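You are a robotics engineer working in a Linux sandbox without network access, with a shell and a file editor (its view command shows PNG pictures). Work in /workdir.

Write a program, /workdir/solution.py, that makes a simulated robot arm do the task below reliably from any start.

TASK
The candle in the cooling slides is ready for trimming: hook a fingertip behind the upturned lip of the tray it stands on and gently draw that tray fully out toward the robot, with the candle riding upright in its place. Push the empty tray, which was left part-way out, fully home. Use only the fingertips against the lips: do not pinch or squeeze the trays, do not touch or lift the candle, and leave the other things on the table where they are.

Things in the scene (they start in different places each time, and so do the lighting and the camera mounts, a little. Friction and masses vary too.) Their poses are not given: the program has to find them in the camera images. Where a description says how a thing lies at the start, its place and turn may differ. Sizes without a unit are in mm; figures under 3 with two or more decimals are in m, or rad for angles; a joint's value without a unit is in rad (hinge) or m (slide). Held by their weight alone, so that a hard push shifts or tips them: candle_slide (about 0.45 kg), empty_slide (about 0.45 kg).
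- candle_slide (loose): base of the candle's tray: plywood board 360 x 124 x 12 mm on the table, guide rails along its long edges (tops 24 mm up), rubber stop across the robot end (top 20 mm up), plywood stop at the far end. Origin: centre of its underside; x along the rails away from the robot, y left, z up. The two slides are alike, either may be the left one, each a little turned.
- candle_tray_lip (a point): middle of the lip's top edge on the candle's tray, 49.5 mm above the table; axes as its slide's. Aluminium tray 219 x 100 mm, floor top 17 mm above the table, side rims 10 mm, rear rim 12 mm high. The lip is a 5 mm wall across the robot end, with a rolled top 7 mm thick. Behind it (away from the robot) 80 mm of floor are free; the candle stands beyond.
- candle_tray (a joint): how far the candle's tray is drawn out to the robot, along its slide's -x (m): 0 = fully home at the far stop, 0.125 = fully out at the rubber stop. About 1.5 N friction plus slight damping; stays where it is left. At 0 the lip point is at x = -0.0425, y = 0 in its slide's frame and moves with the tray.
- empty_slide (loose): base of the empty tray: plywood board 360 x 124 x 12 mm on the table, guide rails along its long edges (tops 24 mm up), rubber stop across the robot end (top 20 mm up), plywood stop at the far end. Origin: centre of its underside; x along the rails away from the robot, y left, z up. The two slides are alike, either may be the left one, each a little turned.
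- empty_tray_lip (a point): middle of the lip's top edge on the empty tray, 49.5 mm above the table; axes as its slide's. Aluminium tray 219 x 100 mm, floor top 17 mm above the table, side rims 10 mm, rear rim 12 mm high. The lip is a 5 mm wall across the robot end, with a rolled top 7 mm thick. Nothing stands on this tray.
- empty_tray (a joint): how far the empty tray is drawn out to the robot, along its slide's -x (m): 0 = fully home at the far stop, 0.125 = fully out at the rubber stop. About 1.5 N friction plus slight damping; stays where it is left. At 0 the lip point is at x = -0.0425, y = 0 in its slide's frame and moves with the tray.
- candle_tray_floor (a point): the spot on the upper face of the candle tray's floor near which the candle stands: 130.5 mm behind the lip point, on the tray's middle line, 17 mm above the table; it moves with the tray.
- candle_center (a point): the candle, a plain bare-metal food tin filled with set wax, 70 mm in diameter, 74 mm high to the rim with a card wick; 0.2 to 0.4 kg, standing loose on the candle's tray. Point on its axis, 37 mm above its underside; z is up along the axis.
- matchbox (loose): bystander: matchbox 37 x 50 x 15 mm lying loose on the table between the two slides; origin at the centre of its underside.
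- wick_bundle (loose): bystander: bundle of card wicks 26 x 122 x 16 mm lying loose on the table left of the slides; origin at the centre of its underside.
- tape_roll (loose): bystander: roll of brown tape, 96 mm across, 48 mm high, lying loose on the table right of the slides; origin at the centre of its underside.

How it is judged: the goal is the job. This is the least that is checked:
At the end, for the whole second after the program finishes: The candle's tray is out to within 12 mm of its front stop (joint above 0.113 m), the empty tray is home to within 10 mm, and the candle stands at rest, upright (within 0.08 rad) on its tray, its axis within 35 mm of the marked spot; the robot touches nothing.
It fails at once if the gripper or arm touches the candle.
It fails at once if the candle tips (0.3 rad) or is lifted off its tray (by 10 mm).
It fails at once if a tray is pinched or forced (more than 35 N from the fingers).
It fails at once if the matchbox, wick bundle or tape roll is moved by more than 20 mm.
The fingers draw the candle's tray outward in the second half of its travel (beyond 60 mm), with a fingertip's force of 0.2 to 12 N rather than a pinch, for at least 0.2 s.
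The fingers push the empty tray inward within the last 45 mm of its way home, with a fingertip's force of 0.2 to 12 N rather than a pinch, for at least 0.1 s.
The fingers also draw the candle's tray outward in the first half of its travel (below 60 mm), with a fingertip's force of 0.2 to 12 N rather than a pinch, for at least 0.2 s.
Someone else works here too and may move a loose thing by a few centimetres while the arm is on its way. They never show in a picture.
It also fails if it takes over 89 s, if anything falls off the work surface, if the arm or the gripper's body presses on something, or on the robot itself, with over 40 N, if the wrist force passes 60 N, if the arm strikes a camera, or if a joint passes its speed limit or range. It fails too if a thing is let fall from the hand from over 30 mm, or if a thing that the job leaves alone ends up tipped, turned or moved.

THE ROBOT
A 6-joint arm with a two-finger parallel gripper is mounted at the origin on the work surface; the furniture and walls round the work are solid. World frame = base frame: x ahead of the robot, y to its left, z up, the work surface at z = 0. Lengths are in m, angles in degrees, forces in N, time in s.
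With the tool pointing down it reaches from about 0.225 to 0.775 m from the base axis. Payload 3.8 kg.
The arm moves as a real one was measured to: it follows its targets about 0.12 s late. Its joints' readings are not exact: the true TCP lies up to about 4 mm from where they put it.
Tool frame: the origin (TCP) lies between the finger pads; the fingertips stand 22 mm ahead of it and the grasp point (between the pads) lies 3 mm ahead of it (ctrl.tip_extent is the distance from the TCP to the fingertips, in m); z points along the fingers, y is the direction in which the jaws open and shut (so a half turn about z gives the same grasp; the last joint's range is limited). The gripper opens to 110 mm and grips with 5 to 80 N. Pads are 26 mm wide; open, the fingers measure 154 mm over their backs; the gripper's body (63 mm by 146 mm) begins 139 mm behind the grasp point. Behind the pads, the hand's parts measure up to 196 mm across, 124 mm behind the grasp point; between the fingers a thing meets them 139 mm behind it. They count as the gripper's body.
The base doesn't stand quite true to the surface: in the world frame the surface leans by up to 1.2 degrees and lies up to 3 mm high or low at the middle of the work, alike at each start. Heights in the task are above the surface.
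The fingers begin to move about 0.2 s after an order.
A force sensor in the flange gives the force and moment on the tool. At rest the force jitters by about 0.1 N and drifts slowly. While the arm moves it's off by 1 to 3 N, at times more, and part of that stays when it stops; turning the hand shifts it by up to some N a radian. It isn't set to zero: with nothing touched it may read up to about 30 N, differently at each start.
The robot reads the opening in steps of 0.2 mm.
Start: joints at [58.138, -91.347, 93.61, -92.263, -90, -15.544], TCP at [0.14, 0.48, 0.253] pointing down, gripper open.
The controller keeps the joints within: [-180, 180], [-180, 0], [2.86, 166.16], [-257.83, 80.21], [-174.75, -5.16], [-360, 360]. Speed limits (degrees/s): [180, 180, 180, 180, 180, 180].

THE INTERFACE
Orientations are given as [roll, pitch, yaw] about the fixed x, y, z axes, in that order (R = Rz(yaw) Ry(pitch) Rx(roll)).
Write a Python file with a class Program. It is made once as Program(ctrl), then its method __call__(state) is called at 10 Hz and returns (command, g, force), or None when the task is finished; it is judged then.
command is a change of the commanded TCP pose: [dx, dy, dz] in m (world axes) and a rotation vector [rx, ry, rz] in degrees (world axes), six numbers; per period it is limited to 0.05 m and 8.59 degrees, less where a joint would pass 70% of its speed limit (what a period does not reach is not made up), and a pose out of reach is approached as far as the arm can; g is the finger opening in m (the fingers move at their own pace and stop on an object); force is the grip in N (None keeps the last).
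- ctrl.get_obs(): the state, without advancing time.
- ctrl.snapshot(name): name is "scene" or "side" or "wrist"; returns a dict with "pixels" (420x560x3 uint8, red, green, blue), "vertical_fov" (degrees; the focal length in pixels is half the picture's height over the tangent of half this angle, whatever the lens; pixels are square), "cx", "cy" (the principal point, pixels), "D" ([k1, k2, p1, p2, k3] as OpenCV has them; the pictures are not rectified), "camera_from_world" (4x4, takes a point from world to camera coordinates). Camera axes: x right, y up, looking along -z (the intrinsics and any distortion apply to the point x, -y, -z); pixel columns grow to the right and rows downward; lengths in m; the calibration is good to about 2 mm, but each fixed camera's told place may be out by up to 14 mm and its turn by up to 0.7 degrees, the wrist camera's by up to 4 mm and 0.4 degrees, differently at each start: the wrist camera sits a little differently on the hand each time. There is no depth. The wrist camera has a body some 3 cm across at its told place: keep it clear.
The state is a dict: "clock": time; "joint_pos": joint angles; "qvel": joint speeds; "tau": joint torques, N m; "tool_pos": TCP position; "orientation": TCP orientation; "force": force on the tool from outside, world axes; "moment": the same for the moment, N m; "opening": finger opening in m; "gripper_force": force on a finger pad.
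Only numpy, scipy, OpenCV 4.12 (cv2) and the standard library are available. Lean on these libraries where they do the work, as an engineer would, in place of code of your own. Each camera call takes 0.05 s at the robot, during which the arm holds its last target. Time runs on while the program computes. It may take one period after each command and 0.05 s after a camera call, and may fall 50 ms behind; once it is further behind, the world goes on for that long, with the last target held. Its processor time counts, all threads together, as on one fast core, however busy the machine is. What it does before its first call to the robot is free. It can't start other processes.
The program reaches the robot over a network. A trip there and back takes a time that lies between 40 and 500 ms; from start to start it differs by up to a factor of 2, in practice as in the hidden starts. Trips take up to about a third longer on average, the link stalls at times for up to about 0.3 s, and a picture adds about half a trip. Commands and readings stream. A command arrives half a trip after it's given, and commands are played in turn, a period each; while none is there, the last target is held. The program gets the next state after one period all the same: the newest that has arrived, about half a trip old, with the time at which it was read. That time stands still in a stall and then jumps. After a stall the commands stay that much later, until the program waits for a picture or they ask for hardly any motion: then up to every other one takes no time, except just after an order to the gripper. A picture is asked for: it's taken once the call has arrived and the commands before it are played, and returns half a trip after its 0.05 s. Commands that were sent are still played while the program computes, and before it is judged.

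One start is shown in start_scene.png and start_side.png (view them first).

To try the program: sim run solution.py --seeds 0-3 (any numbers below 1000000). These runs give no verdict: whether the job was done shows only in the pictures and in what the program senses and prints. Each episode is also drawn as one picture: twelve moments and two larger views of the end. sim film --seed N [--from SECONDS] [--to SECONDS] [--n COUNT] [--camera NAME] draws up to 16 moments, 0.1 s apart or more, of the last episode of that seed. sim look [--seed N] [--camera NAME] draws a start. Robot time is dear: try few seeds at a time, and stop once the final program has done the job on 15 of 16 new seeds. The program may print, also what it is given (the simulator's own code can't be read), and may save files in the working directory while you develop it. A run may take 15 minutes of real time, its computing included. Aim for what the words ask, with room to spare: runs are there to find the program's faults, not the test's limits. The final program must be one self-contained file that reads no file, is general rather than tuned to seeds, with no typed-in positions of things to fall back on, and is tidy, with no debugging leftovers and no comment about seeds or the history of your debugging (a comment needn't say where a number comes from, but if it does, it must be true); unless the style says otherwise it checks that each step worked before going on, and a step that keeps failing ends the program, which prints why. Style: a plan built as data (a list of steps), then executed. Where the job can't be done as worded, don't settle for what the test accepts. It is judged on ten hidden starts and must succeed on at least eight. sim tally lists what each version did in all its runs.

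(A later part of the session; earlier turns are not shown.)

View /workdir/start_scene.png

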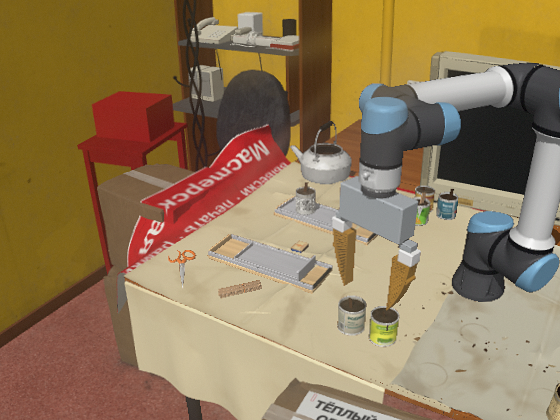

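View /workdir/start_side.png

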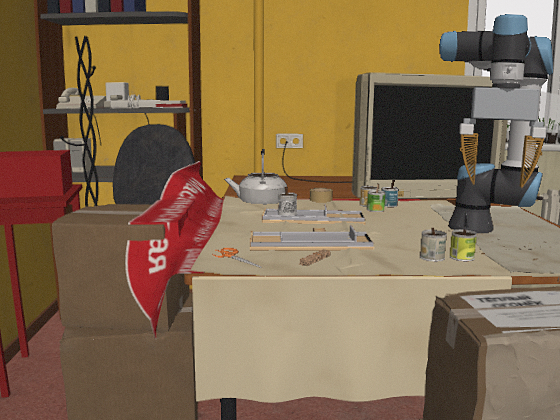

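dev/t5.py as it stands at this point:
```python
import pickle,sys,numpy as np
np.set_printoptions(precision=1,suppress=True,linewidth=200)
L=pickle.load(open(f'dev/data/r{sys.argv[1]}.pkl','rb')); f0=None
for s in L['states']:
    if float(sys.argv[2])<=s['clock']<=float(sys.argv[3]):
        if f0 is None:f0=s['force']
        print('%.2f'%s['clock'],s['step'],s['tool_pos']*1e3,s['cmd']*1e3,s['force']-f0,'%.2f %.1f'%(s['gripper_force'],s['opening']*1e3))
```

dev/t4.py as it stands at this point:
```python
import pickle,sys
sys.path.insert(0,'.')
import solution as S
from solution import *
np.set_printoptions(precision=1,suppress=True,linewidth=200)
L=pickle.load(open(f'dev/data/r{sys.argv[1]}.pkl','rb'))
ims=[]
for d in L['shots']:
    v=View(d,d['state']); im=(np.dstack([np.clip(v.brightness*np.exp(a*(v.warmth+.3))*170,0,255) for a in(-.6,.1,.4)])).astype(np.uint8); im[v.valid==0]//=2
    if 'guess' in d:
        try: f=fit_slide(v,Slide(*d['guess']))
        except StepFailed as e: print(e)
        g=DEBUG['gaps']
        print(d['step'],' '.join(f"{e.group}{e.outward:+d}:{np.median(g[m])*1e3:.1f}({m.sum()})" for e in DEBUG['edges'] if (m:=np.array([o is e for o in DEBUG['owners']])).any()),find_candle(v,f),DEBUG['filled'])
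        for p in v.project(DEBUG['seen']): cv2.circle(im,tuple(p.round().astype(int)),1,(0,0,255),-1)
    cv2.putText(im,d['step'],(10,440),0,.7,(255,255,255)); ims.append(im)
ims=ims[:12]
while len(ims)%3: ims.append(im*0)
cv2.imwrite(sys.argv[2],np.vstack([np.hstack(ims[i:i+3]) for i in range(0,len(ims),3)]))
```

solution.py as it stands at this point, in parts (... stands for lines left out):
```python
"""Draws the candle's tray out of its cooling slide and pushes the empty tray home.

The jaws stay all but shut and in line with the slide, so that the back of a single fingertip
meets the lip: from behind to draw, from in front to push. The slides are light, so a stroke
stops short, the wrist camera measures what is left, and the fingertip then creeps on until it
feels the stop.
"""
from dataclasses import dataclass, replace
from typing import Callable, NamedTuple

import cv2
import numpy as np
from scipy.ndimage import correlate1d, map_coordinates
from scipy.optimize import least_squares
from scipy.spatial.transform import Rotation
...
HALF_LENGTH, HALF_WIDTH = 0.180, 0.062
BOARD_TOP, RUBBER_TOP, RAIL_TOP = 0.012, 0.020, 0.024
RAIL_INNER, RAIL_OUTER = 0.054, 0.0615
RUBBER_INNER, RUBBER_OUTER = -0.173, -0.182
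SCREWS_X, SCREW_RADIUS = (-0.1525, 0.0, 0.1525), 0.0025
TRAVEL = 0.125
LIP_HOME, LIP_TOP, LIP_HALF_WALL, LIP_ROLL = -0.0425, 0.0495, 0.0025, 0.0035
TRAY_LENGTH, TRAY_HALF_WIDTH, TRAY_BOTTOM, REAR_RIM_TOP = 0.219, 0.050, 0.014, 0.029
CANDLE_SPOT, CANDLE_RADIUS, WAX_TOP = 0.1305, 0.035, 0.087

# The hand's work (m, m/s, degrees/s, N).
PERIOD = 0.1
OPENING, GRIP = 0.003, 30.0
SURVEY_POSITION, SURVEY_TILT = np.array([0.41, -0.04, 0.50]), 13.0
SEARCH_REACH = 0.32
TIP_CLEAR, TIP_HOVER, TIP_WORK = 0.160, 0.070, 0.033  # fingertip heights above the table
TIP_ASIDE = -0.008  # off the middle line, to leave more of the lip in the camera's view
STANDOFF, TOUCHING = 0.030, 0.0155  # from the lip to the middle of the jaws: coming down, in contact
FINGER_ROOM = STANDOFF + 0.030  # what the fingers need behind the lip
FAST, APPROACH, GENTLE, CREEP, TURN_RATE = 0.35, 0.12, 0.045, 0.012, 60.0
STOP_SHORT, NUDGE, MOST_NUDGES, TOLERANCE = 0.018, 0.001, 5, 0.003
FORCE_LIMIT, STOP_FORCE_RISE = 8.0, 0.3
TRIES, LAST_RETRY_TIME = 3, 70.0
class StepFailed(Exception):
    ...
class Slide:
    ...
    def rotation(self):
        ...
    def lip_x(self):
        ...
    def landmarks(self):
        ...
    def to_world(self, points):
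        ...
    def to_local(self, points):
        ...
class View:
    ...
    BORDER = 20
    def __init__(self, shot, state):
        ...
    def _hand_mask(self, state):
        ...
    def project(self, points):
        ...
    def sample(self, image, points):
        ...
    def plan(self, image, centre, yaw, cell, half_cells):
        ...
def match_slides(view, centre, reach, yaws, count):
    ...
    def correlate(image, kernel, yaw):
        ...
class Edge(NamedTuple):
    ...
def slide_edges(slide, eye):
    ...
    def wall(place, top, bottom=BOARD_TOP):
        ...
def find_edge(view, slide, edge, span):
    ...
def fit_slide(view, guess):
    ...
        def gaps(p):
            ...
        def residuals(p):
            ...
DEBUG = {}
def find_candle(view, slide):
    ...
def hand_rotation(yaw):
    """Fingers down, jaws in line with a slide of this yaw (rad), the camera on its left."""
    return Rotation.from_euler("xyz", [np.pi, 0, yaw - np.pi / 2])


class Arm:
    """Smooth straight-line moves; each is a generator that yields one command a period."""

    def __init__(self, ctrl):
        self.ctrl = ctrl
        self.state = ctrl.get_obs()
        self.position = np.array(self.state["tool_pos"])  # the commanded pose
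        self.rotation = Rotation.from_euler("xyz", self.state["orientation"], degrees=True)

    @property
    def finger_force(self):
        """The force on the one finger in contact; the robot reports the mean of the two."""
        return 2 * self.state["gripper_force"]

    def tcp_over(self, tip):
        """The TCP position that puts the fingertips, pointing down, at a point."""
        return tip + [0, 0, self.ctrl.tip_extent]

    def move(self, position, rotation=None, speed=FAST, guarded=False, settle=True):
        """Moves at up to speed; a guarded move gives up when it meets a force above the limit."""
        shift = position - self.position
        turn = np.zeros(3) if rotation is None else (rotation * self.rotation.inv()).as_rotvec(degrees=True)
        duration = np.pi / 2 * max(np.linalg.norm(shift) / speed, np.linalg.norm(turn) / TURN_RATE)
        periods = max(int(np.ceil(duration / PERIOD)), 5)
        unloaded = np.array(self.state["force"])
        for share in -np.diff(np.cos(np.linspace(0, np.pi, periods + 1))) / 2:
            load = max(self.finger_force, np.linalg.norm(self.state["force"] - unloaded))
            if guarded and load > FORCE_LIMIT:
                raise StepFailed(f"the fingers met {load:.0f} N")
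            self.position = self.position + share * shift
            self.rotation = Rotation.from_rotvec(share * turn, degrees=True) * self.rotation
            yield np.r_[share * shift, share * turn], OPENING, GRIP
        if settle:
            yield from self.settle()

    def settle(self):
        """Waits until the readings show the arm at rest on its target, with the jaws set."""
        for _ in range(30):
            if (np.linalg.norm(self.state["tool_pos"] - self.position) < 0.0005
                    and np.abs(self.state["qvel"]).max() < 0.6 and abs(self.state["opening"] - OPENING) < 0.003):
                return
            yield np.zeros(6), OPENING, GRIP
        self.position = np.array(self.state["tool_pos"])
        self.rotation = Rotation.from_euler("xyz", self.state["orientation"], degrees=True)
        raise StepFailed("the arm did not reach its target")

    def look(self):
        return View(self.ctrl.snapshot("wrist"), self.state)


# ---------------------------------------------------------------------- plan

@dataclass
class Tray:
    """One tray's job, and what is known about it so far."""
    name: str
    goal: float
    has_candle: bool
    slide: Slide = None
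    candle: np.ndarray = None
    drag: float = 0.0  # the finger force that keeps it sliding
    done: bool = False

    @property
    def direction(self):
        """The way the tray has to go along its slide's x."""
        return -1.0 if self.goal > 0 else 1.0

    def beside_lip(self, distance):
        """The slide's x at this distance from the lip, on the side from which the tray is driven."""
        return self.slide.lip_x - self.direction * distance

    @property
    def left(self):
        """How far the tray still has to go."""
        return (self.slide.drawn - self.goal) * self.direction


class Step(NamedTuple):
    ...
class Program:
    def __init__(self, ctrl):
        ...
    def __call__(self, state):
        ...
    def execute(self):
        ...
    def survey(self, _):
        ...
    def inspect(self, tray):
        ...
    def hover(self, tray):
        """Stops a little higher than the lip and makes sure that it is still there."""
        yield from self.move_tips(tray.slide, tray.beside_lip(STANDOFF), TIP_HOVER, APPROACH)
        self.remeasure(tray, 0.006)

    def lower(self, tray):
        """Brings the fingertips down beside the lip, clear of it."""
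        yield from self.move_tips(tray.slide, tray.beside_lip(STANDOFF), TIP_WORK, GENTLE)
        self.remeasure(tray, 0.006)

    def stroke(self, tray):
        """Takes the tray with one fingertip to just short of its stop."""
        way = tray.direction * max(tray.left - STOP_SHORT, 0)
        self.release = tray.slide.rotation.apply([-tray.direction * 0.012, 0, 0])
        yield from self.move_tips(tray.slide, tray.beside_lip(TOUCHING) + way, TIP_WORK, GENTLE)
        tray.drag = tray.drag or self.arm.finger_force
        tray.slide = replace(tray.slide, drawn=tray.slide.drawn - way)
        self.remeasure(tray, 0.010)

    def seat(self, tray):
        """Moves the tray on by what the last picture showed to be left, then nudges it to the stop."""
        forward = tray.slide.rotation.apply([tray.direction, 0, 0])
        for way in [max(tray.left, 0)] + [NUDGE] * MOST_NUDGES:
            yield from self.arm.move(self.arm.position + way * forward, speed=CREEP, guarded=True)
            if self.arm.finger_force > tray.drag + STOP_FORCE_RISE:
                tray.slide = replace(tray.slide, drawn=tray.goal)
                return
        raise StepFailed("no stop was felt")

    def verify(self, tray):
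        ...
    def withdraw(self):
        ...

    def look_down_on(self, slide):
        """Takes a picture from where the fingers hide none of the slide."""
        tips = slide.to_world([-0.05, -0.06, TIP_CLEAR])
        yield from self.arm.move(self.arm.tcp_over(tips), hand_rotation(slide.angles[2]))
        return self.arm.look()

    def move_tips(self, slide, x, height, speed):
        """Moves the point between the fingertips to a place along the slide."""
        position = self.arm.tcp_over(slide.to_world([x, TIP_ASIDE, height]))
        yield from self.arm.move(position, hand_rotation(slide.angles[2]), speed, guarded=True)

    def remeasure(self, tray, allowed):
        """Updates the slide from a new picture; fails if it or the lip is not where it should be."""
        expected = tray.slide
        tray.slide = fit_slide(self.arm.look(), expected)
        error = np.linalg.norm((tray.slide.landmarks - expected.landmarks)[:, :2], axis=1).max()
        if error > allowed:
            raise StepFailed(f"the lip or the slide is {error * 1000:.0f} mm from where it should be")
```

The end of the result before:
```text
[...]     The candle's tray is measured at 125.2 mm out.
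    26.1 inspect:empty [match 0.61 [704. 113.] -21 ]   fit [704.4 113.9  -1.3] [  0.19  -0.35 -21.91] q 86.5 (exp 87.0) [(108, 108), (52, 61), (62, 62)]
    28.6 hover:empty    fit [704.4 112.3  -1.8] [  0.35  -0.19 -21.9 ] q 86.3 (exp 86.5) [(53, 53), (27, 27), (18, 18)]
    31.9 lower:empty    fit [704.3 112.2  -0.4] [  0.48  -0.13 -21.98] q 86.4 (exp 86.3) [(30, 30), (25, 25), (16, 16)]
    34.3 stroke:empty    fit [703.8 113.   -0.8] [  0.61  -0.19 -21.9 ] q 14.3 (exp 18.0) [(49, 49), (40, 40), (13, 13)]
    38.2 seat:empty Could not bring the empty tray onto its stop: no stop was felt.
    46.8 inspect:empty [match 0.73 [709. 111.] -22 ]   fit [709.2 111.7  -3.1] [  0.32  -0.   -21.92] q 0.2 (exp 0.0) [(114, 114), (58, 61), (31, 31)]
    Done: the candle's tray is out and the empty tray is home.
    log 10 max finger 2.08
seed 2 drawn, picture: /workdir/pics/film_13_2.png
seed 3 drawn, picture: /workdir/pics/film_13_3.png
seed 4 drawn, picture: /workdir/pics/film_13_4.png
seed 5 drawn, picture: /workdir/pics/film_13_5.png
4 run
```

```bash
cd /workdir; python3 dev/t5.py 11 32.2 36.5; echo;  python3 dev/t5.py 12 36.5 41| awk 'NR%2'; echo; python3 dev/t5.py 10 35.5 46| awk 'NR%3==0'; echo; python3 dev/t5.py 9 36 43| awk 'NR%3==0'; python3 dev/t5.py 11 13 23| awk 'NR%4==0'; sim film --seed 2 --from 32 --to 37 --n 6 --camera side; python3 dev/t4.py 11 dev/v.png >/dev/null
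```

View /workdir/dev/v.png

```text
32.25 lower:empty [ 475.9 -141.4   48.7] [ 475.9 -141.5   48.2] [0. 0. 0.] 0.00 3.0
32.34 stroke:empty [ 475.9 -141.4   48.3] [ 476.2 -141.6   48.2] [ 0.4 -0.1  0.2] 0.00 3.0
32.88 stroke:empty [ 476.  -141.5   48.2] [ 477.1 -141.9   48.2] [ 0.  -0.3  0.1] 0.00 3.0
32.96 stroke:empty [ 475.9 -141.5   48.2] [ 478.5 -142.5   48.3] [-0.  -0.2  0. ] 0.00 3.0
33.08 stroke:empty [ 476.  -141.5   48.2] [ 480.5 -143.2   48.3] [ 0.  -0.3  0.2] 0.00 3.0
33.17 stroke:empty [ 476.1 -141.5   48.2] [ 482.9 -144.2   48.4] [-0.3  0.1  0.1] 0.00 3.0
33.25 stroke:empty [ 476.5 -141.6   48.2] [ 485.8 -145.3   48.4] [-0.2 -0.7  0. ] 0.00 3.0
33.38 stroke:empty [ 477.9 -142.2   48.3] [ 489.1 -146.5   48.5] [-0.4  0.  -0.2] 0.00 3.0
33.47 stroke:empty [ 479.2 -142.7   48.3] [ 492.6 -147.9   48.6] [0.  0.1 0.1] 0.00 3.0
33.54 stroke:empty [ 480.7 -143.3   48.3] [ 496.5 -149.4   48.7] [-0.8  0.5 -0. ] 0.00 3.0
33.67 stroke:empty [ 483.9 -144.5   48.4] [ 500.5 -150.9   48.8] [-0.4 -0.   0.2] 0.00 3.0
33.78 stroke:empty [ 487.3 -145.8   48.4] [ 504.5 -152.5   48.9] [-1.8  0.7  0.6] 0.73 3.0
33.88 stroke:empty [ 490.6 -147.1   48.5] [ 508.6 -154.1   49. ] [-1.5  0.  -0.1] 0.56 3.0
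33.97 stroke:empty [ 492.8 -148.    48.5] [ 512.6 -155.6   49.1] [-1.1 -0.2 -0.7] 0.64 3.0
34.08 stroke:empty [ 497.  -149.6   48.6] [ 516.4 -157.1   49.2] [-0.9  1.1  0.3] 0.62 3.0
34.14 stroke:empty [ 499.2 -150.4   48.7] [ 520.  -158.5   49.3] [-1.4  0.4  0.4] 0.62 3.0
34.27 stroke:empty [ 504.6 -152.5   48.9] [ 523.2 -159.8   49.4] [-0.6  0.4 -0.2] 0.61 3.0
34.36 stroke:empty [ 508.  -153.8   48.9] [ 526.1 -160.9   49.4] [-2.1  0.7  0.1] 0.57 3.0
34.47 stroke:empty [ 512.3 -155.5   49.1] [ 528.6 -161.8   49.5] [-1.   0.3 -0.4] 0.59 3.0
34.58 stroke:empty [ 516.4 -157.1   49.2] [ 530.5 -162.6   49.6] [-1.7  1.1 -0.3] 0.59 3.0
34.67 stroke:empty [ 519.9 -158.5   49.2] [ 532.  -163.1   49.6] [-1.4  0.6 -0.2] 0.59 3.0
34.77 stroke:empty [ 522.6 -159.5   49.3] [ 532.8 -163.5   49.6] [-1.6  0.1  0. ] 0.60 3.0
34.88 stroke:empty [ 525.2 -160.5   49.3] [ 533.1 -163.6   49.6] [-1.4 -0.1  0.4] 0.59 3.0
34.97 stroke:empty [ 527.5 -161.4   49.5] [ 533.1 -163.6   49.6] [-1.8  0.7 -0.1] 0.59 3.0
35.03 stroke:empty [ 528.9 -161.9   49.5] [ 533.1 -163.6   49.6] [-1.8  0.5 -0.5] 0.60 3.0
35.17 stroke:empty [ 531.3 -162.9   49.5] [ 533.1 -163.6   49.6] [-1.5  0.8 -0.5] 0.60 3.0
35.27 stroke:empty [ 532.4 -163.3   49.5] [ 533.1 -163.6   49.6] [-0.8  0.5  0. ] 0.61 3.0
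35.38 stroke:empty [ 532.8 -163.5   49.5] [ 532.  -163.2   49.6] [-0.9  0.6 -0.1] 0.62 3.0
35.95 stroke:empty [ 533.  -163.5   49.5] [ 529.2 -162.1   49.6] [-0.9  0.2 -0.3] 0.61 3.0
36.04 stroke:empty [ 533.  -163.5   49.5] [ 525.8 -160.8   49.6] [-1.   0.5 -0.2] 0.61 3.0
36.15 stroke:empty [ 532.9 -163.5   49.5] [ 523.  -159.7   49.6] [-0.7  0.3 -0.2] 0.55 3.0
36.25 stroke:empty [ 532.5 -163.4   49.6] [ 521.9 -159.3   49.6] [ 0.7  0.1 -0. ] 0.00 3.0
36.34 stroke:empty [ 531.1 -162.8   49.6] [ 521.9 -159.3   53.6] [ 0.1 -0.   0.1] 0.00 3.0
36.44 stroke:empty [ 528.3 -161.7   49.6] [ 521.9 -159.3   65.1] [-0.3 -0.6 -0.1] 0.00 3.0

36.55 stroke:empty [ 408.1 -301.6   43.1] [ 411.6 -301.1   43.2] [0. 0. 0.] 0.00 3.0
36.76 stroke:empty [ 408.3 -301.5   43.1] [ 415.8 -300.5   43.3] [ 0.2 -0.1  0.1] 0.00 3.0
36.94 stroke:empty [ 409.3 -301.4   43.2] [ 421.5 -299.7   43.4] [ 0.  -0.1  0. ] 0.00 3.0
37.16 stroke:empty [ 412.4 -301.    43.2] [ 428.4 -298.8   43.5] [-0.2 -0.5 -0.8] 0.00 3.0
37.27 stroke:empty [ 414.7 -300.7   43.3] [ 436.2 -297.7   43.7] [-0.6 -0.1  0.1] 0.00 3.0
37.56 stroke:empty [ 422.1 -299.6   43.4] [ 444.7 -296.5   43.9] [-1.4 -0.3 -0. ] 0.73 3.0
37.76 stroke:empty [ 425.7 -299.1   43.4] [ 453.4 -295.3   44. ] [-1.4 -0.7 -0.4] 0.74 3.0
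37.92 stroke:empty [ 431.  -298.4   43.5] [ 462.  -294.1   44.2] [-2.  -1.1 -0.5] 0.65 3.0
38.13 stroke:empty [ 439.8 -297.2   43.7] [ 470.1 -292.9   44.4] [-1.7 -1.   0.2] 0.66 3.0
38.34 stroke:empty [ 448.7 -295.9   43.9] [ 477.5 -291.9   44.5] [-0.9 -0.5  0. ] 0.64 3.0
38.56 stroke:empty [ 458.1 -294.6   44.1] [ 483.9 -291.    44.7] [-1.4 -0.1 -0.1] 0.65 3.0
38.74 stroke:empty [ 465.8 -293.6   44.3] [ 488.8 -290.3   44.8] [-1.8  0.  -0.4] 0.69 3.0
38.96 stroke:empty [ 474.2 -292.4   44.4] [ 492.3 -289.8   44.8] [-1.5 -1.  -0.6] 0.65 3.0
39.12 stroke:empty [ 479.7 -291.6   44.6] [ 494.  -289.6   44.9] [-1.  -0.2  0.7] 0.68 3.0
39.35 stroke:empty [ 486.4 -290.7   44.6] [ 494.3 -289.6   44.9] [-1.6 -0.5  0.1] 0.70 3.0
39.56 stroke:empty [ 490.7 -290.1   44.8] [ 494.3 -289.6   44.9] [-1.3 -0.6 -0. ] 0.67 3.0
39.76 stroke:empty [ 493.2 -289.8   44.8] [ 494.3 -289.6   44.9] [-1.5 -0.2 -0.1] 0.67 3.0
40.58 stroke:empty [ 494.1 -289.6   44.8] [ 490.1 -290.1   44.8] [-1.7 -0.6  0.1] 0.67 3.0
40.78 stroke:empty [ 494.1 -289.6   44.8] [ 483.5 -291.1   44.8] [-1.6 -0.6  0.2] 0.67 3.0
40.97 stroke:empty [ 493.6 -289.7   44.8] [ 482.4 -291.2   48.9] [0.5 0.3 0.2] 0.00 3.0

35.71 stroke:empty [558.3 162.2  52.7] [574.3 155.7  53.1] [-0.8 -0.3 -0. ] 0.00 3.0
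36.01 stroke:empty [564.6 159.6  52.8] [586.1 151.   53.3] [-2.   0.2 -0.1] 0.87 3.0
36.33 stroke:empty [574.7 155.6  53. ] [598.5 145.9  53.6] [-1.8  0.7  0.7] 0.79 3.0
36.56 stroke:empty [583.8 151.9  53.2] [610.2 141.2  53.9] [-1.9 -0.1 -0.3] 0.80 3.0
36.92 stroke:empty [598.8 145.9  53.5] [620.1 137.2  54.1] [-1.6  0.1 -0.2] 0.78 3.0
37.19 stroke:empty [609.3 141.7  53.8] [627.1 134.4  54.3] [-2.   0.2 -0.3] 0.76 3.0
37.51 stroke:empty [619.7 137.4  54. ] [630.4 133.   54.4] [-1.4 -0.2 -0.2] 0.73 3.0
37.83 stroke:empty [625.7 135.   54.1] [630.6 133.   54.4] [-1.8  0.5 -1.2] 0.71 3.0
38.12 stroke:empty [629.7 133.4  54.2] [630.6 133.   54.4] [-2.   0.5 -0.4] 0.68 3.0
38.98 seat:empty [630.4 133.1  54.3] [631.4 132.6  54.4] [-2.   0.6 -0.8] 0.68 3.0
39.27 seat:empty [630.5 133.1  54.2] [633.6 131.7  54.4] [-2.2  0.4 -0.7] 0.68 3.0
39.58 seat:empty [631.8 132.5  54.3] [636.7 130.5  54.4] [-1.9  0.5 -0.3] 0.69 3.0
39.88 seat:empty [634.  131.6  54.2] [639.9 129.2  54.4] [-1.8  1.  -0.5] 0.70 3.0
40.16 seat:empty [636.9 130.5  54.3] [642.5 128.2  54.4] [-1.3  0.4 -0.7] 0.70 3.0
40.47 seat:empty [640.1 129.2  54.3] [643.8 127.7  54.4] [-2.1  0.1  0. ] 0.70 3.0
40.77 seat:empty [642.6 128.2  54.3] [643.9 127.6  54.4] [-1.5  0.4 -0.3] 0.69 3.0
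41.08 seat:empty [643.7 127.8  54.3] [644.  127.6  54.4] [-2.   0.3  0.1] 0.71 3.0
41.38 seat:empty [643.7 127.7  54.3] [644.7 127.3  54.4] [-1.9  0.1  0.3] 0.71 3.0
41.66 seat:empty [643.9 127.7  54.3] [644.8 127.2  54.4] [-1.9  0.2 -0.2] 0.73 3.0
41.98 seat:empty [644.6 127.4  54.3] [645.1 127.1  54.4] [-2.1  0.5  0. ] 0.72 3.0
42.25 seat:empty [644.6 127.3  54.3] [645.7 126.9  54.4] [-1.8  0.4  0. ] 0.72 3.0
42.58 seat:empty [645.1 127.2  54.3] [645.7 126.9  54.4] [-2.2  0.1 -0.3] 0.72 3.0
42.83 seat:empty [645.5 126.9  54.3] [646.3 126.6  54.4] [-2.4  0.3 -0.1] 0.73 3.0
43.16 seat:empty [645.6 127.   54.3] [646.7 126.5  54.4] [-2.6  0.3 -0.4] 0.82 3.0
43.48 seat:empty [646.2 126.7  54.3] [646.7 126.5  54.4] [-2.1  0.4 -0.3] 0.72 3.0
43.78 seat:empty [646.5 126.6  54.3] [647.3 126.3  54.4] [-2.5  0.4 -0.3] 0.73 3.0
44.08 seat:empty [646.5 126.6  54.3] [647.6 126.1  54.4] [-2.5  0.3 -0.5] 0.81 3.0
44.31 seat:empty [646.9 126.4  54.3] [647.6 126.1  54.4] [-2.1 -0.1 -0. ] 0.72 3.0
44.67 seat:empty [647.4 126.2  54.3] [648.2 125.9  54.4] [-2.1 -0.1 -0.3] 0.73 3.0
44.98 seat:empty [647.5 126.2  54.3] [648.5 125.8  54.4] [-2.4 -0.2 -0.3] 0.80 3.0
45.28 seat:empty [648.1 126.   54.3] [648.5 125.8  54.4] [-1.9  0.2 -0.4] 0.72 3.0
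45.58 seat:empty [648.3 125.8  54.3] [641.2 128.7  54.4] [-2.   0.2 -0.2] 0.73 3.0
45.88 seat:empty [648.1 126.   54.3] [637.4 130.2  58.3] [-0.7  0.  -0.1] 0.15 3.0

36.33 stroke:empty [396.  129.1  54.3] [399.9 129.8  54.4] [-0.1  0.  -0.2] 0.00 3.0
36.67 stroke:empty [396.4 129.2  54.3] [407.7 131.2  54.6] [-0.3 -0.2 -0. ] 0.00 3.0
36.95 stroke:empty [399.8 129.8  54.4] [418.5 133.3  54.8] [-0.  -0.1 -0.7] 0.00 3.0
37.28 stroke:empty [408.5 131.4  54.6] [431.2 135.6  55.1] [-0.   0.1 -0.5] 0.00 3.0
37.58 stroke:empty [417.  133.   54.7] [444.1 138.   55.4] [-1.8 -0.3 -0.4] 0.79 3.0
37.85 stroke:empty [428.3 135.1  54.9] [455.7 140.1  55.6] [-1.9 -0.9 -0.6] 0.73 3.0
38.19 stroke:empty [443.  137.8  55.3] [464.6 141.8  55.8] [-1.8 -1.  -0.8] 0.70 3.0
38.47 stroke:empty [453.8 139.8  55.5] [469.7 142.7  56. ] [-1.9 -0.8 -0.5] 0.71 3.0
38.77 stroke:empty [463.4 141.6  55.7] [470.7 142.9  56. ] [-2.3 -0.2 -0.7] 0.72 3.0
39.08 stroke:empty [469.1 142.6  55.8] [470.7 142.9  56. ] [-1.6 -0.3 -0.1] 0.66 3.0
39.89 seat:empty [470.6 142.9  55.9] [471. 143.  56.] [-1.6 -0.1 -0.3] 0.64 3.0
40.23 seat:empty [470.6 142.9  55.9] [472.6 143.2  56. ] [-1.3  0.2 -0.4] 0.64 3.0
40.52 seat:empty [470.9 143.   55.8] [475.3 143.7  56. ] [-1.8 -0.5 -0.3] 0.65 3.0
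40.83 seat:empty [472.6 143.3  55.9] [478.6 144.4  56. ] [-1.9 -0.1 -0.3] 0.67 3.0
41.10 seat:empty [475.1 143.7  55.9] [482.  145.   56.1] [-1.9 -0.4 -0.3] 0.69 3.0
41.44 seat:empty [478.9 144.4  56. ] [484.9 145.5  56.1] [-1.7 -0.6 -0.7] 0.72 3.0
41.72 seat:empty [481.9 145.   55.9] [486.9 145.9  56.1] [-2.2 -0.3 -0.6] 0.74 3.0
42.02 seat:empty [484.9 145.5  56. ] [487.6 146.   56.1] [-1.7 -0.6 -0.2] 0.76 3.0
42.33 seat:empty [486.8 145.9  56. ] [487.6 146.   56.1] [-2.  -0.5 -0.7] 0.97 3.0
42.62 verify:empty [487.4 146.   56. ] [479.9 144.6  56. ] [-2.1 -0.2 -0.6] 0.98 3.0
42.93 verify:empty [487.1 145.9  56. ] [475.8 143.9  59.8] [-0.3  0.2 -0.8] 0.05 3.0
13.32 stroke:candl [518.7 173.8  53.8] [501.9 175.8  53.8] [ 0.  -0.   0.2] 0.00 3.0
13.74 stroke:candl [505.1 175.4  53.9] [485.3 177.8  53.7] [ 1.3 -0.9 -0.8] 0.76 3.0
14.12 stroke:candl [490.3 177.2  53.8] [467.6 180.   53.6] [ 1.8 -0.3 -0.2] 0.77 3.0
14.53 stroke:candl [472.  179.4  53.8] [450.5 182.1  53.5] [ 0.9 -0.7 -0.6] 0.77 3.0
14.94 stroke:candl [454.3 181.5  53.7] [435.7 183.9  53.5] [ 1.3 -1.2 -0.1] 0.78 3.0
15.31 stroke:candl [440.1 183.3  53.6] [424.4 185.2  53.4] [ 1.5 -0.5  0.4] 0.76 3.0
15.72 stroke:candl [427.5 184.8  53.6] [417.8 186.   53.4] [ 1.5 -1.1  0.4] 0.78 3.0
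16.11 stroke:candl [419.6 185.8  53.5] [416.3 186.2  53.4] [ 0.5 -0.8  0.9] 0.76 3.0
16.98 seat:candl [416.5 186.1  53.5] [416.  186.2  53.4] [ 1.6 -0.9  0.3] 0.74 3.0
17.35 seat:candl [416.4 186.1  53.5] [413.7 186.5  53.4] [ 1.7 -0.6  0.4] 0.75 3.0
17.75 seat:candl [414.7 186.3  53.5] [409.8 187.   53.3] [ 1.2 -0.8 -0.2] 0.76 3.0
18.17 seat:candl [411.1 186.8  53.5] [405.3 187.6  53.3] [ 1.7 -0.9  0.8] 0.77 3.0
18.57 seat:candl [406.5 187.3  53.4] [401.4 188.   53.3] [ 1.2 -0.5  0.1] 0.78 3.0
18.97 seat:candl [402.5 187.8  53.4] [399.1 188.3  53.2] [ 1.3 -0.2  0.4] 0.78 3.0
19.35 seat:candl [400.2 188.1  53.4] [398.8 188.4  53.2] [ 1.3 -1.   0.5] 0.78 3.0
19.77 seat:candl [399.1 188.3  53.3] [398.5 188.4  53.2] [ 1.  -0.8  0.6] 0.77 3.0
20.17 seat:candl [398.9 188.3  53.4] [397.8 188.5  53.2] [ 0.8 -1.1  0.5] 0.78 3.0
20.57 seat:candl [398.1 188.4  53.4] [397.5 188.5  53.2] [ 1.  -1.1  0.1] 0.77 3.0
20.98 seat:candl [397.9 188.4  53.4] [396.8 188.6  53.2] [ 1.2 -1.1  0.2] 0.78 3.0
21.37 seat:candl [397.1 188.5  53.3] [396.5 188.7  53.2] [ 0.9 -0.8  0.2] 0.78 3.0
21.77 seat:candl [397.  188.5  53.4] [395.9 188.7  53.2] [ 1.8 -1.   0.2] 1.02 3.0
22.17 verify:candl [396.3 188.7  53.4] [397.  188.6  53.2] [ 2.2 -0.7 -0. ] 1.10 3.0
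22.58 verify:candl [396.5 188.6  53.4] [407.8 187.3  53.3] [ 0.6 -0.8  0.5] 0.38 3.0
22.98 verify:candl [406.3 187.5  53.3] [407.8 187.3 106.5] [-0.7 -0.1  0.4] 0.00 3.0
picture: /workdir/pics/part_0_2.png
```

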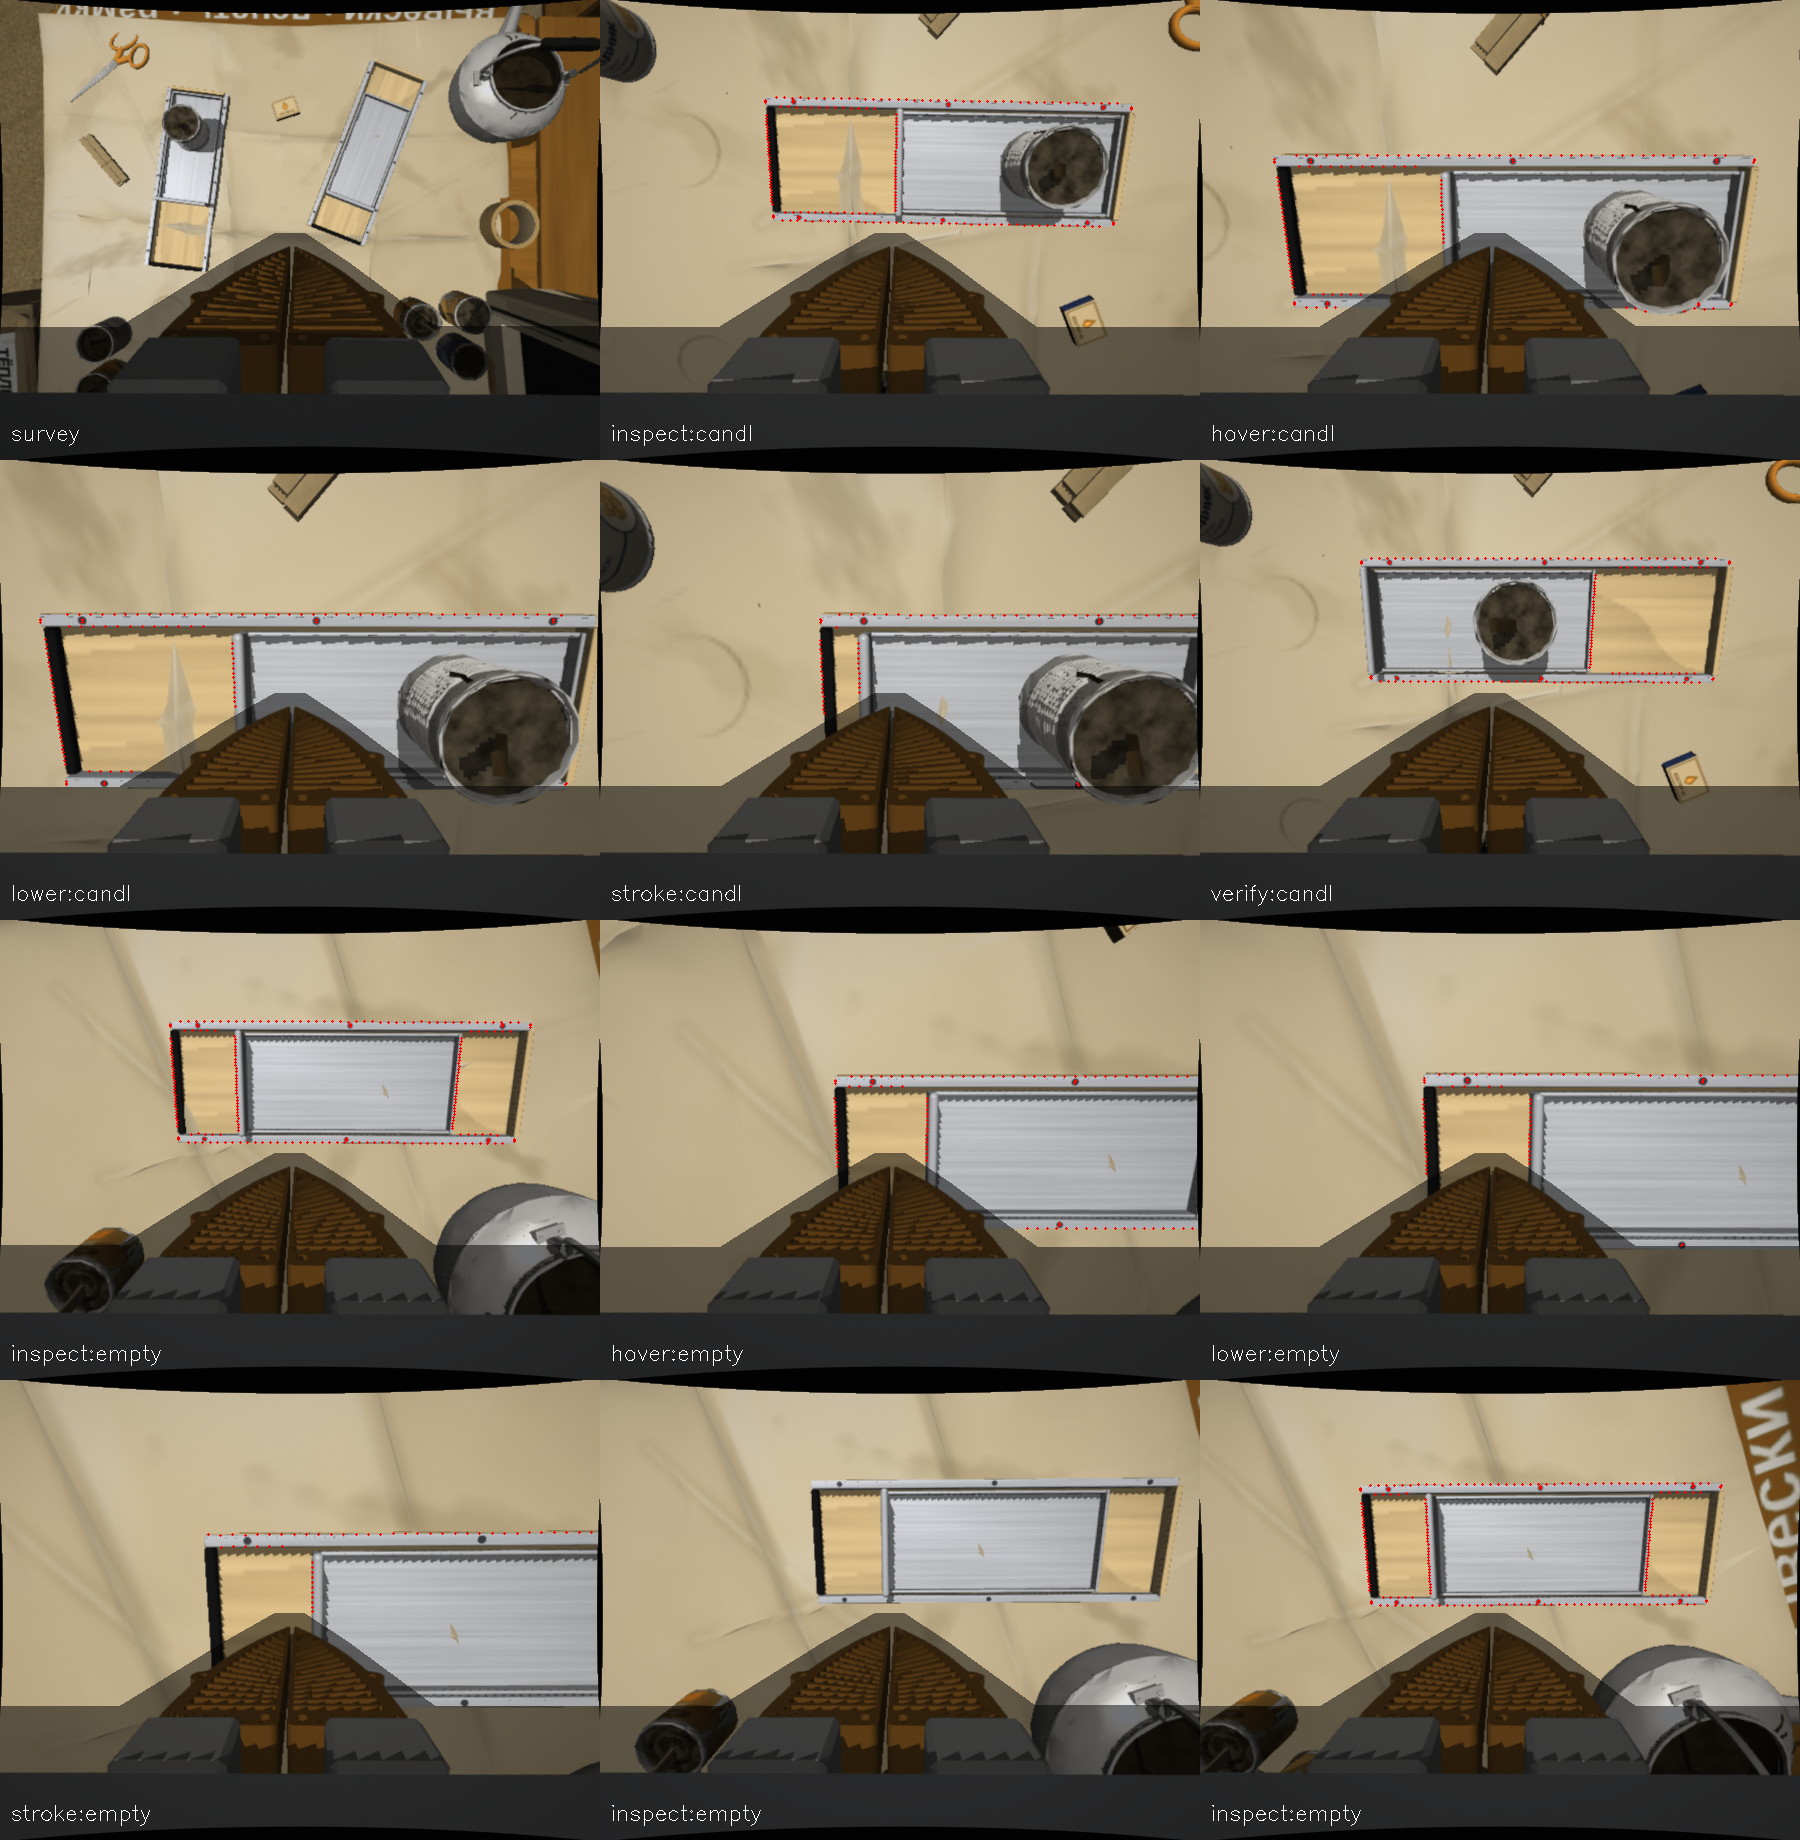

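```bash
cd /workdir; python3 - <<'E'
s=open('solution.py').read()
def rep(a,b):
    global s
    assert s.count(a)==1,(s.count(a),a); s=s.replace(a,b)
rep('''meets the lip: from behind to draw, from in front to push. The slides are light, so a stroke
stops short, the wrist camera measures what is left, and the fingertip then creeps on until it
feels the stop.''','''meets the lip: from behind to draw, from in front to push. A slide grips the table little harder
than its tray drags, so the fingertip sinks as it goes and its friction on the lip presses the
slide down. A stroke stops short, the wrist camera measures what is left, and the fingertip then
creeps on until it feels the stop.''')
rep("0.160, 0.070, 0.033  # fingertip heights above the table\n","0.160, 0.070, 0.037  # fingertip heights above the table\nSINK = 0.07  # drop of the fingertip per length of stroke\n")
rep('''    @property
    def left(self):''','''    @property
    def heading(self):
        """The fingertip's move in the world for each metre that it drives the tray."""
        return self.slide.rotation.apply([self.direction, 0, -SINK])

    @property
    def left(self):''')
a=s.index("        way = tray.direction * max"); b=s.index("        self.remeasure(tray, 0.010)")
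s=s[:a]+'''        way = max(tray.left - STOP_SHORT, 0)
        start = self.tcp_beside_lip(tray, TIP_WORK)
        self.release = -0.012 * tray.heading
        yield from self.arm.move(start + (STANDOFF - TOUCHING + way) * tray.heading, speed=GENTLE, guarded=True)
        tray.drag = tray.drag or self.arm.finger_force
        tray.slide = replace(tray.slide, drawn=tray.slide.drawn - tray.direction * way)
'''+s[b:]
rep('''        forward = tray.slide.rotation.apply([tray.direction, 0, 0])
''','')
rep("way * forward","way * tray.heading")
a=s.index("    def beside_lip"); b=s.index("    @property\n    def heading"); s=s[:a]+s[b:]
a=s.index("    def move_tips"); b=s.index("    def remeasure")
s=s[:a]+'''    def tcp_beside_lip(self, tray, height):
        """The TCP position with the fingertips clear of the lip, on the side from which it is driven."""
        x = tray.slide.lip_x - tray.direction * STANDOFF
        return self.arm.tcp_over(tray.slide.to_world([x, TIP_ASIDE, height]))

    def move_beside_lip(self, tray, height, speed):
        rotation = hand_rotation(tray.slide.angles[2])
        yield from self.arm.move(self.tcp_beside_lip(tray, height), rotation, speed, guarded=True)

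'''+s[b:]
rep("self.move_tips(tray.slide, tray.beside_lip(STANDOFF), TIP_HOVER","self.move_beside_lip(tray, TIP_HOVER")
rep("self.move_tips(tray.slide, tray.beside_lip(STANDOFF), TIP_WORK","self.move_beside_lip(tray, TIP_WORK")
open('solution.py','w').write(s)
E
python3 dev/mk.py; sim run dev/logged.py --seeds 2,4
```

```text
seed 2: ran (57.54 s, 0.92 s of it while the program computed)
  peaks (forces smoothed over 0.04 s; joint_speed as a share of its limit): {'wrist_N': 3.79, 'joint_speed': 0.33}
  printed:
    0.0 survey [match 0.87 [ 601. -181.] -21 0.66 [548. 178.] -6 ]3.3 inspect:candl [match 0.69 [554. 177.] -6 ]   fit [552.  178.8  -2.1] [ 0.37 -0.2  -7.03] q 5.0 (exp 9.0) [(112, 112), (61, 61), (31, 31)]
    6.9 hover:candl    fit [550.8 178.3  -0.9] [ 0.61 -0.42 -6.96] q 5.0 (exp 5.0) [(70, 76), (58, 58), (16, 16)]
    9.5 lower:candl    fit [550.6 178.3  -0.4] [ 0.76 -0.46 -6.96] q 5.1 (exp 5.0) [(60, 61), (54, 55), (15, 15)]
    11.5 stroke:candl    fit [551.9 177.6   0.5] [ 0.76 -0.4  -7.02] q 109.0 (exp 107.0) [(31, 31), (27, 27), (11, 11)]
    16.4 seat:candl Could not bring the candle's tray onto its stop: the arm did not reach its target.
    26.1 inspect:candl Could not inspect the candle's tray: the arm did not reach its target.
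    30.1 survey [match 0.87 [ 601. -181.] -21 0.68 [548. 178.] -6 ]33.0 inspect:candl [match 0.69 [557. 177.] -6 ]   fit [551.6 178.8  -1.9] [ 0.29 -0.38 -7.05] q 125.1 (exp 126.0) [(110, 110), (30, 30), (31, 31)]
    36.5 inspect:empty [match 0.85 [ 609. -184.] -21 ]   fit [ 607.6 -182.4   -5.9] [  0.19  -0.51 -21.16] q 65.1 (exp 72.0) [(108, 108), (51, 61), (62, 62)]
    39.2 hover:empty    fit [ 607.3 -183.3   -6. ] [  0.37  -0.32 -21.11] q 65.0 (exp 65.1) [(58, 58), (31, 31), (18, 18)]
    42.2 lower:empty    fit [ 607.1 -183.3   -5. ] [  0.51  -0.26 -21.12] q 65.2 (exp 65.0) [(36, 36), (30, 30), (16, 16)]
    44.3 stroke:empty    fit [ 606.7 -182.7   -5.5] [  0.62  -0.3  -21.1 ] q 15.3 (exp 18.0) [(49, 49), (40, 40), (13, 13)]
    47.4 seat:empty 53.1 verify:empty    fit [ 612.3 -184.    -7.5] [  0.68  -0.19 -21.06] q 0.5 (exp 0.0) [(114, 114), (61, 61), (31, 31)]
    The empty tray is measured at 0.5 mm out.
    Done: the candle's tray is out and the empty tray is home.
    log 13 max finger 3.58
seed 4: ran (59.23 s, 0.94 s of it while the program computed)
  peaks (forces smoothed over 0.04 s; joint_speed as a share of its limit): {'wrist_N': 3.99, 'joint_speed': 0.33}
  printed:
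    0.0 survey [match 0.79 [ 567. -269.] 9 0.71 [597. 148.] -6 ]3.3 inspect:candl [match 0.69 [600. 148.] -6 ]   fit [598.5 149.6  -5. ] [ 0.33 -0.14 -6.85] q 5.4 (exp 9.0) [(111, 112), (61, 61), (31, 31)]
    7.2 hover:candl    fit [598.  148.9  -3.6] [ 0.61 -0.29 -6.8 ] q 5.4 (exp 5.4) [(74, 76), (58, 58), (16, 16)]
    10.0 lower:candl    fit [598.1 149.   -3. ] [ 0.7  -0.26 -6.78] q 5.6 (exp 5.4) [(59, 61), (53, 55), (15, 15)]
    12.4 stroke:candl    fit [599.3 149.1  -2.8] [ 0.74 -0.22 -6.86] q 110.0 (exp 107.0) [(31, 31), (28, 28), (12, 12)]
    18.1 seat:candl Could not bring the candle's tray onto its stop: the arm did not reach its target.
    27.1 inspect:candl Could not inspect the candle's tray: the arm did not reach its target.
    31.1 survey [match 0.80 [ 567. -269.] 9 0.77 [597. 148.] -6 ]34.1 inspect:candl [match 0.66 [597. 148.] -6 ]   fit [597.7 149.6  -4.8] [ 0.31 -0.32 -6.85] q 125.1 (exp 126.0) [(110, 110), (30, 30), (31, 31)]
    38.1 inspect:empty [match 0.79 [ 571. -271.] 9 ]   fit [ 567.7 -271.    -9.8] [ 0.2  -0.55  7.93] q 90.8 (exp 99.0) [(108, 108), (49, 61), (62, 62)]
    41.4 hover:empty    fit [ 568.7 -270.9  -10.4] [ 0.37 -0.5   7.94] q 90.5 (exp 90.8) [(52, 52), (27, 27), (19, 19)]
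    45.0 lower:empty    fit [ 568.5 -271.    -9.6] [ 0.4  -0.44  7.89] q 90.5 (exp 90.5) [(29, 29), (25, 25), (16, 16)]
    47.4 stroke:empty    fit [ 567.7 -271.2  -10.2] [ 0.48 -0.48  7.99] q 13.4 (exp 18.0) [(49, 49), (40, 40), (13, 13)]
    51.5 seat:empty 54.3 verify:empty    fit [ 568.1 -270.8  -11.8] [ 0.58 -0.38  7.96] q 0.6 (exp 0.0) [(114, 114), (61, 61), (31, 31)]
    The empty tray is measured at 0.6 mm out.
    Done: the candle's tray is out and the empty tray is home.
    log 14 max finger 3.97
seed 2 drawn, picture: /workdir/pics/film_15_2.png
seed 4 drawn, picture: /workdir/pics/film_15_4.png
2 run
```

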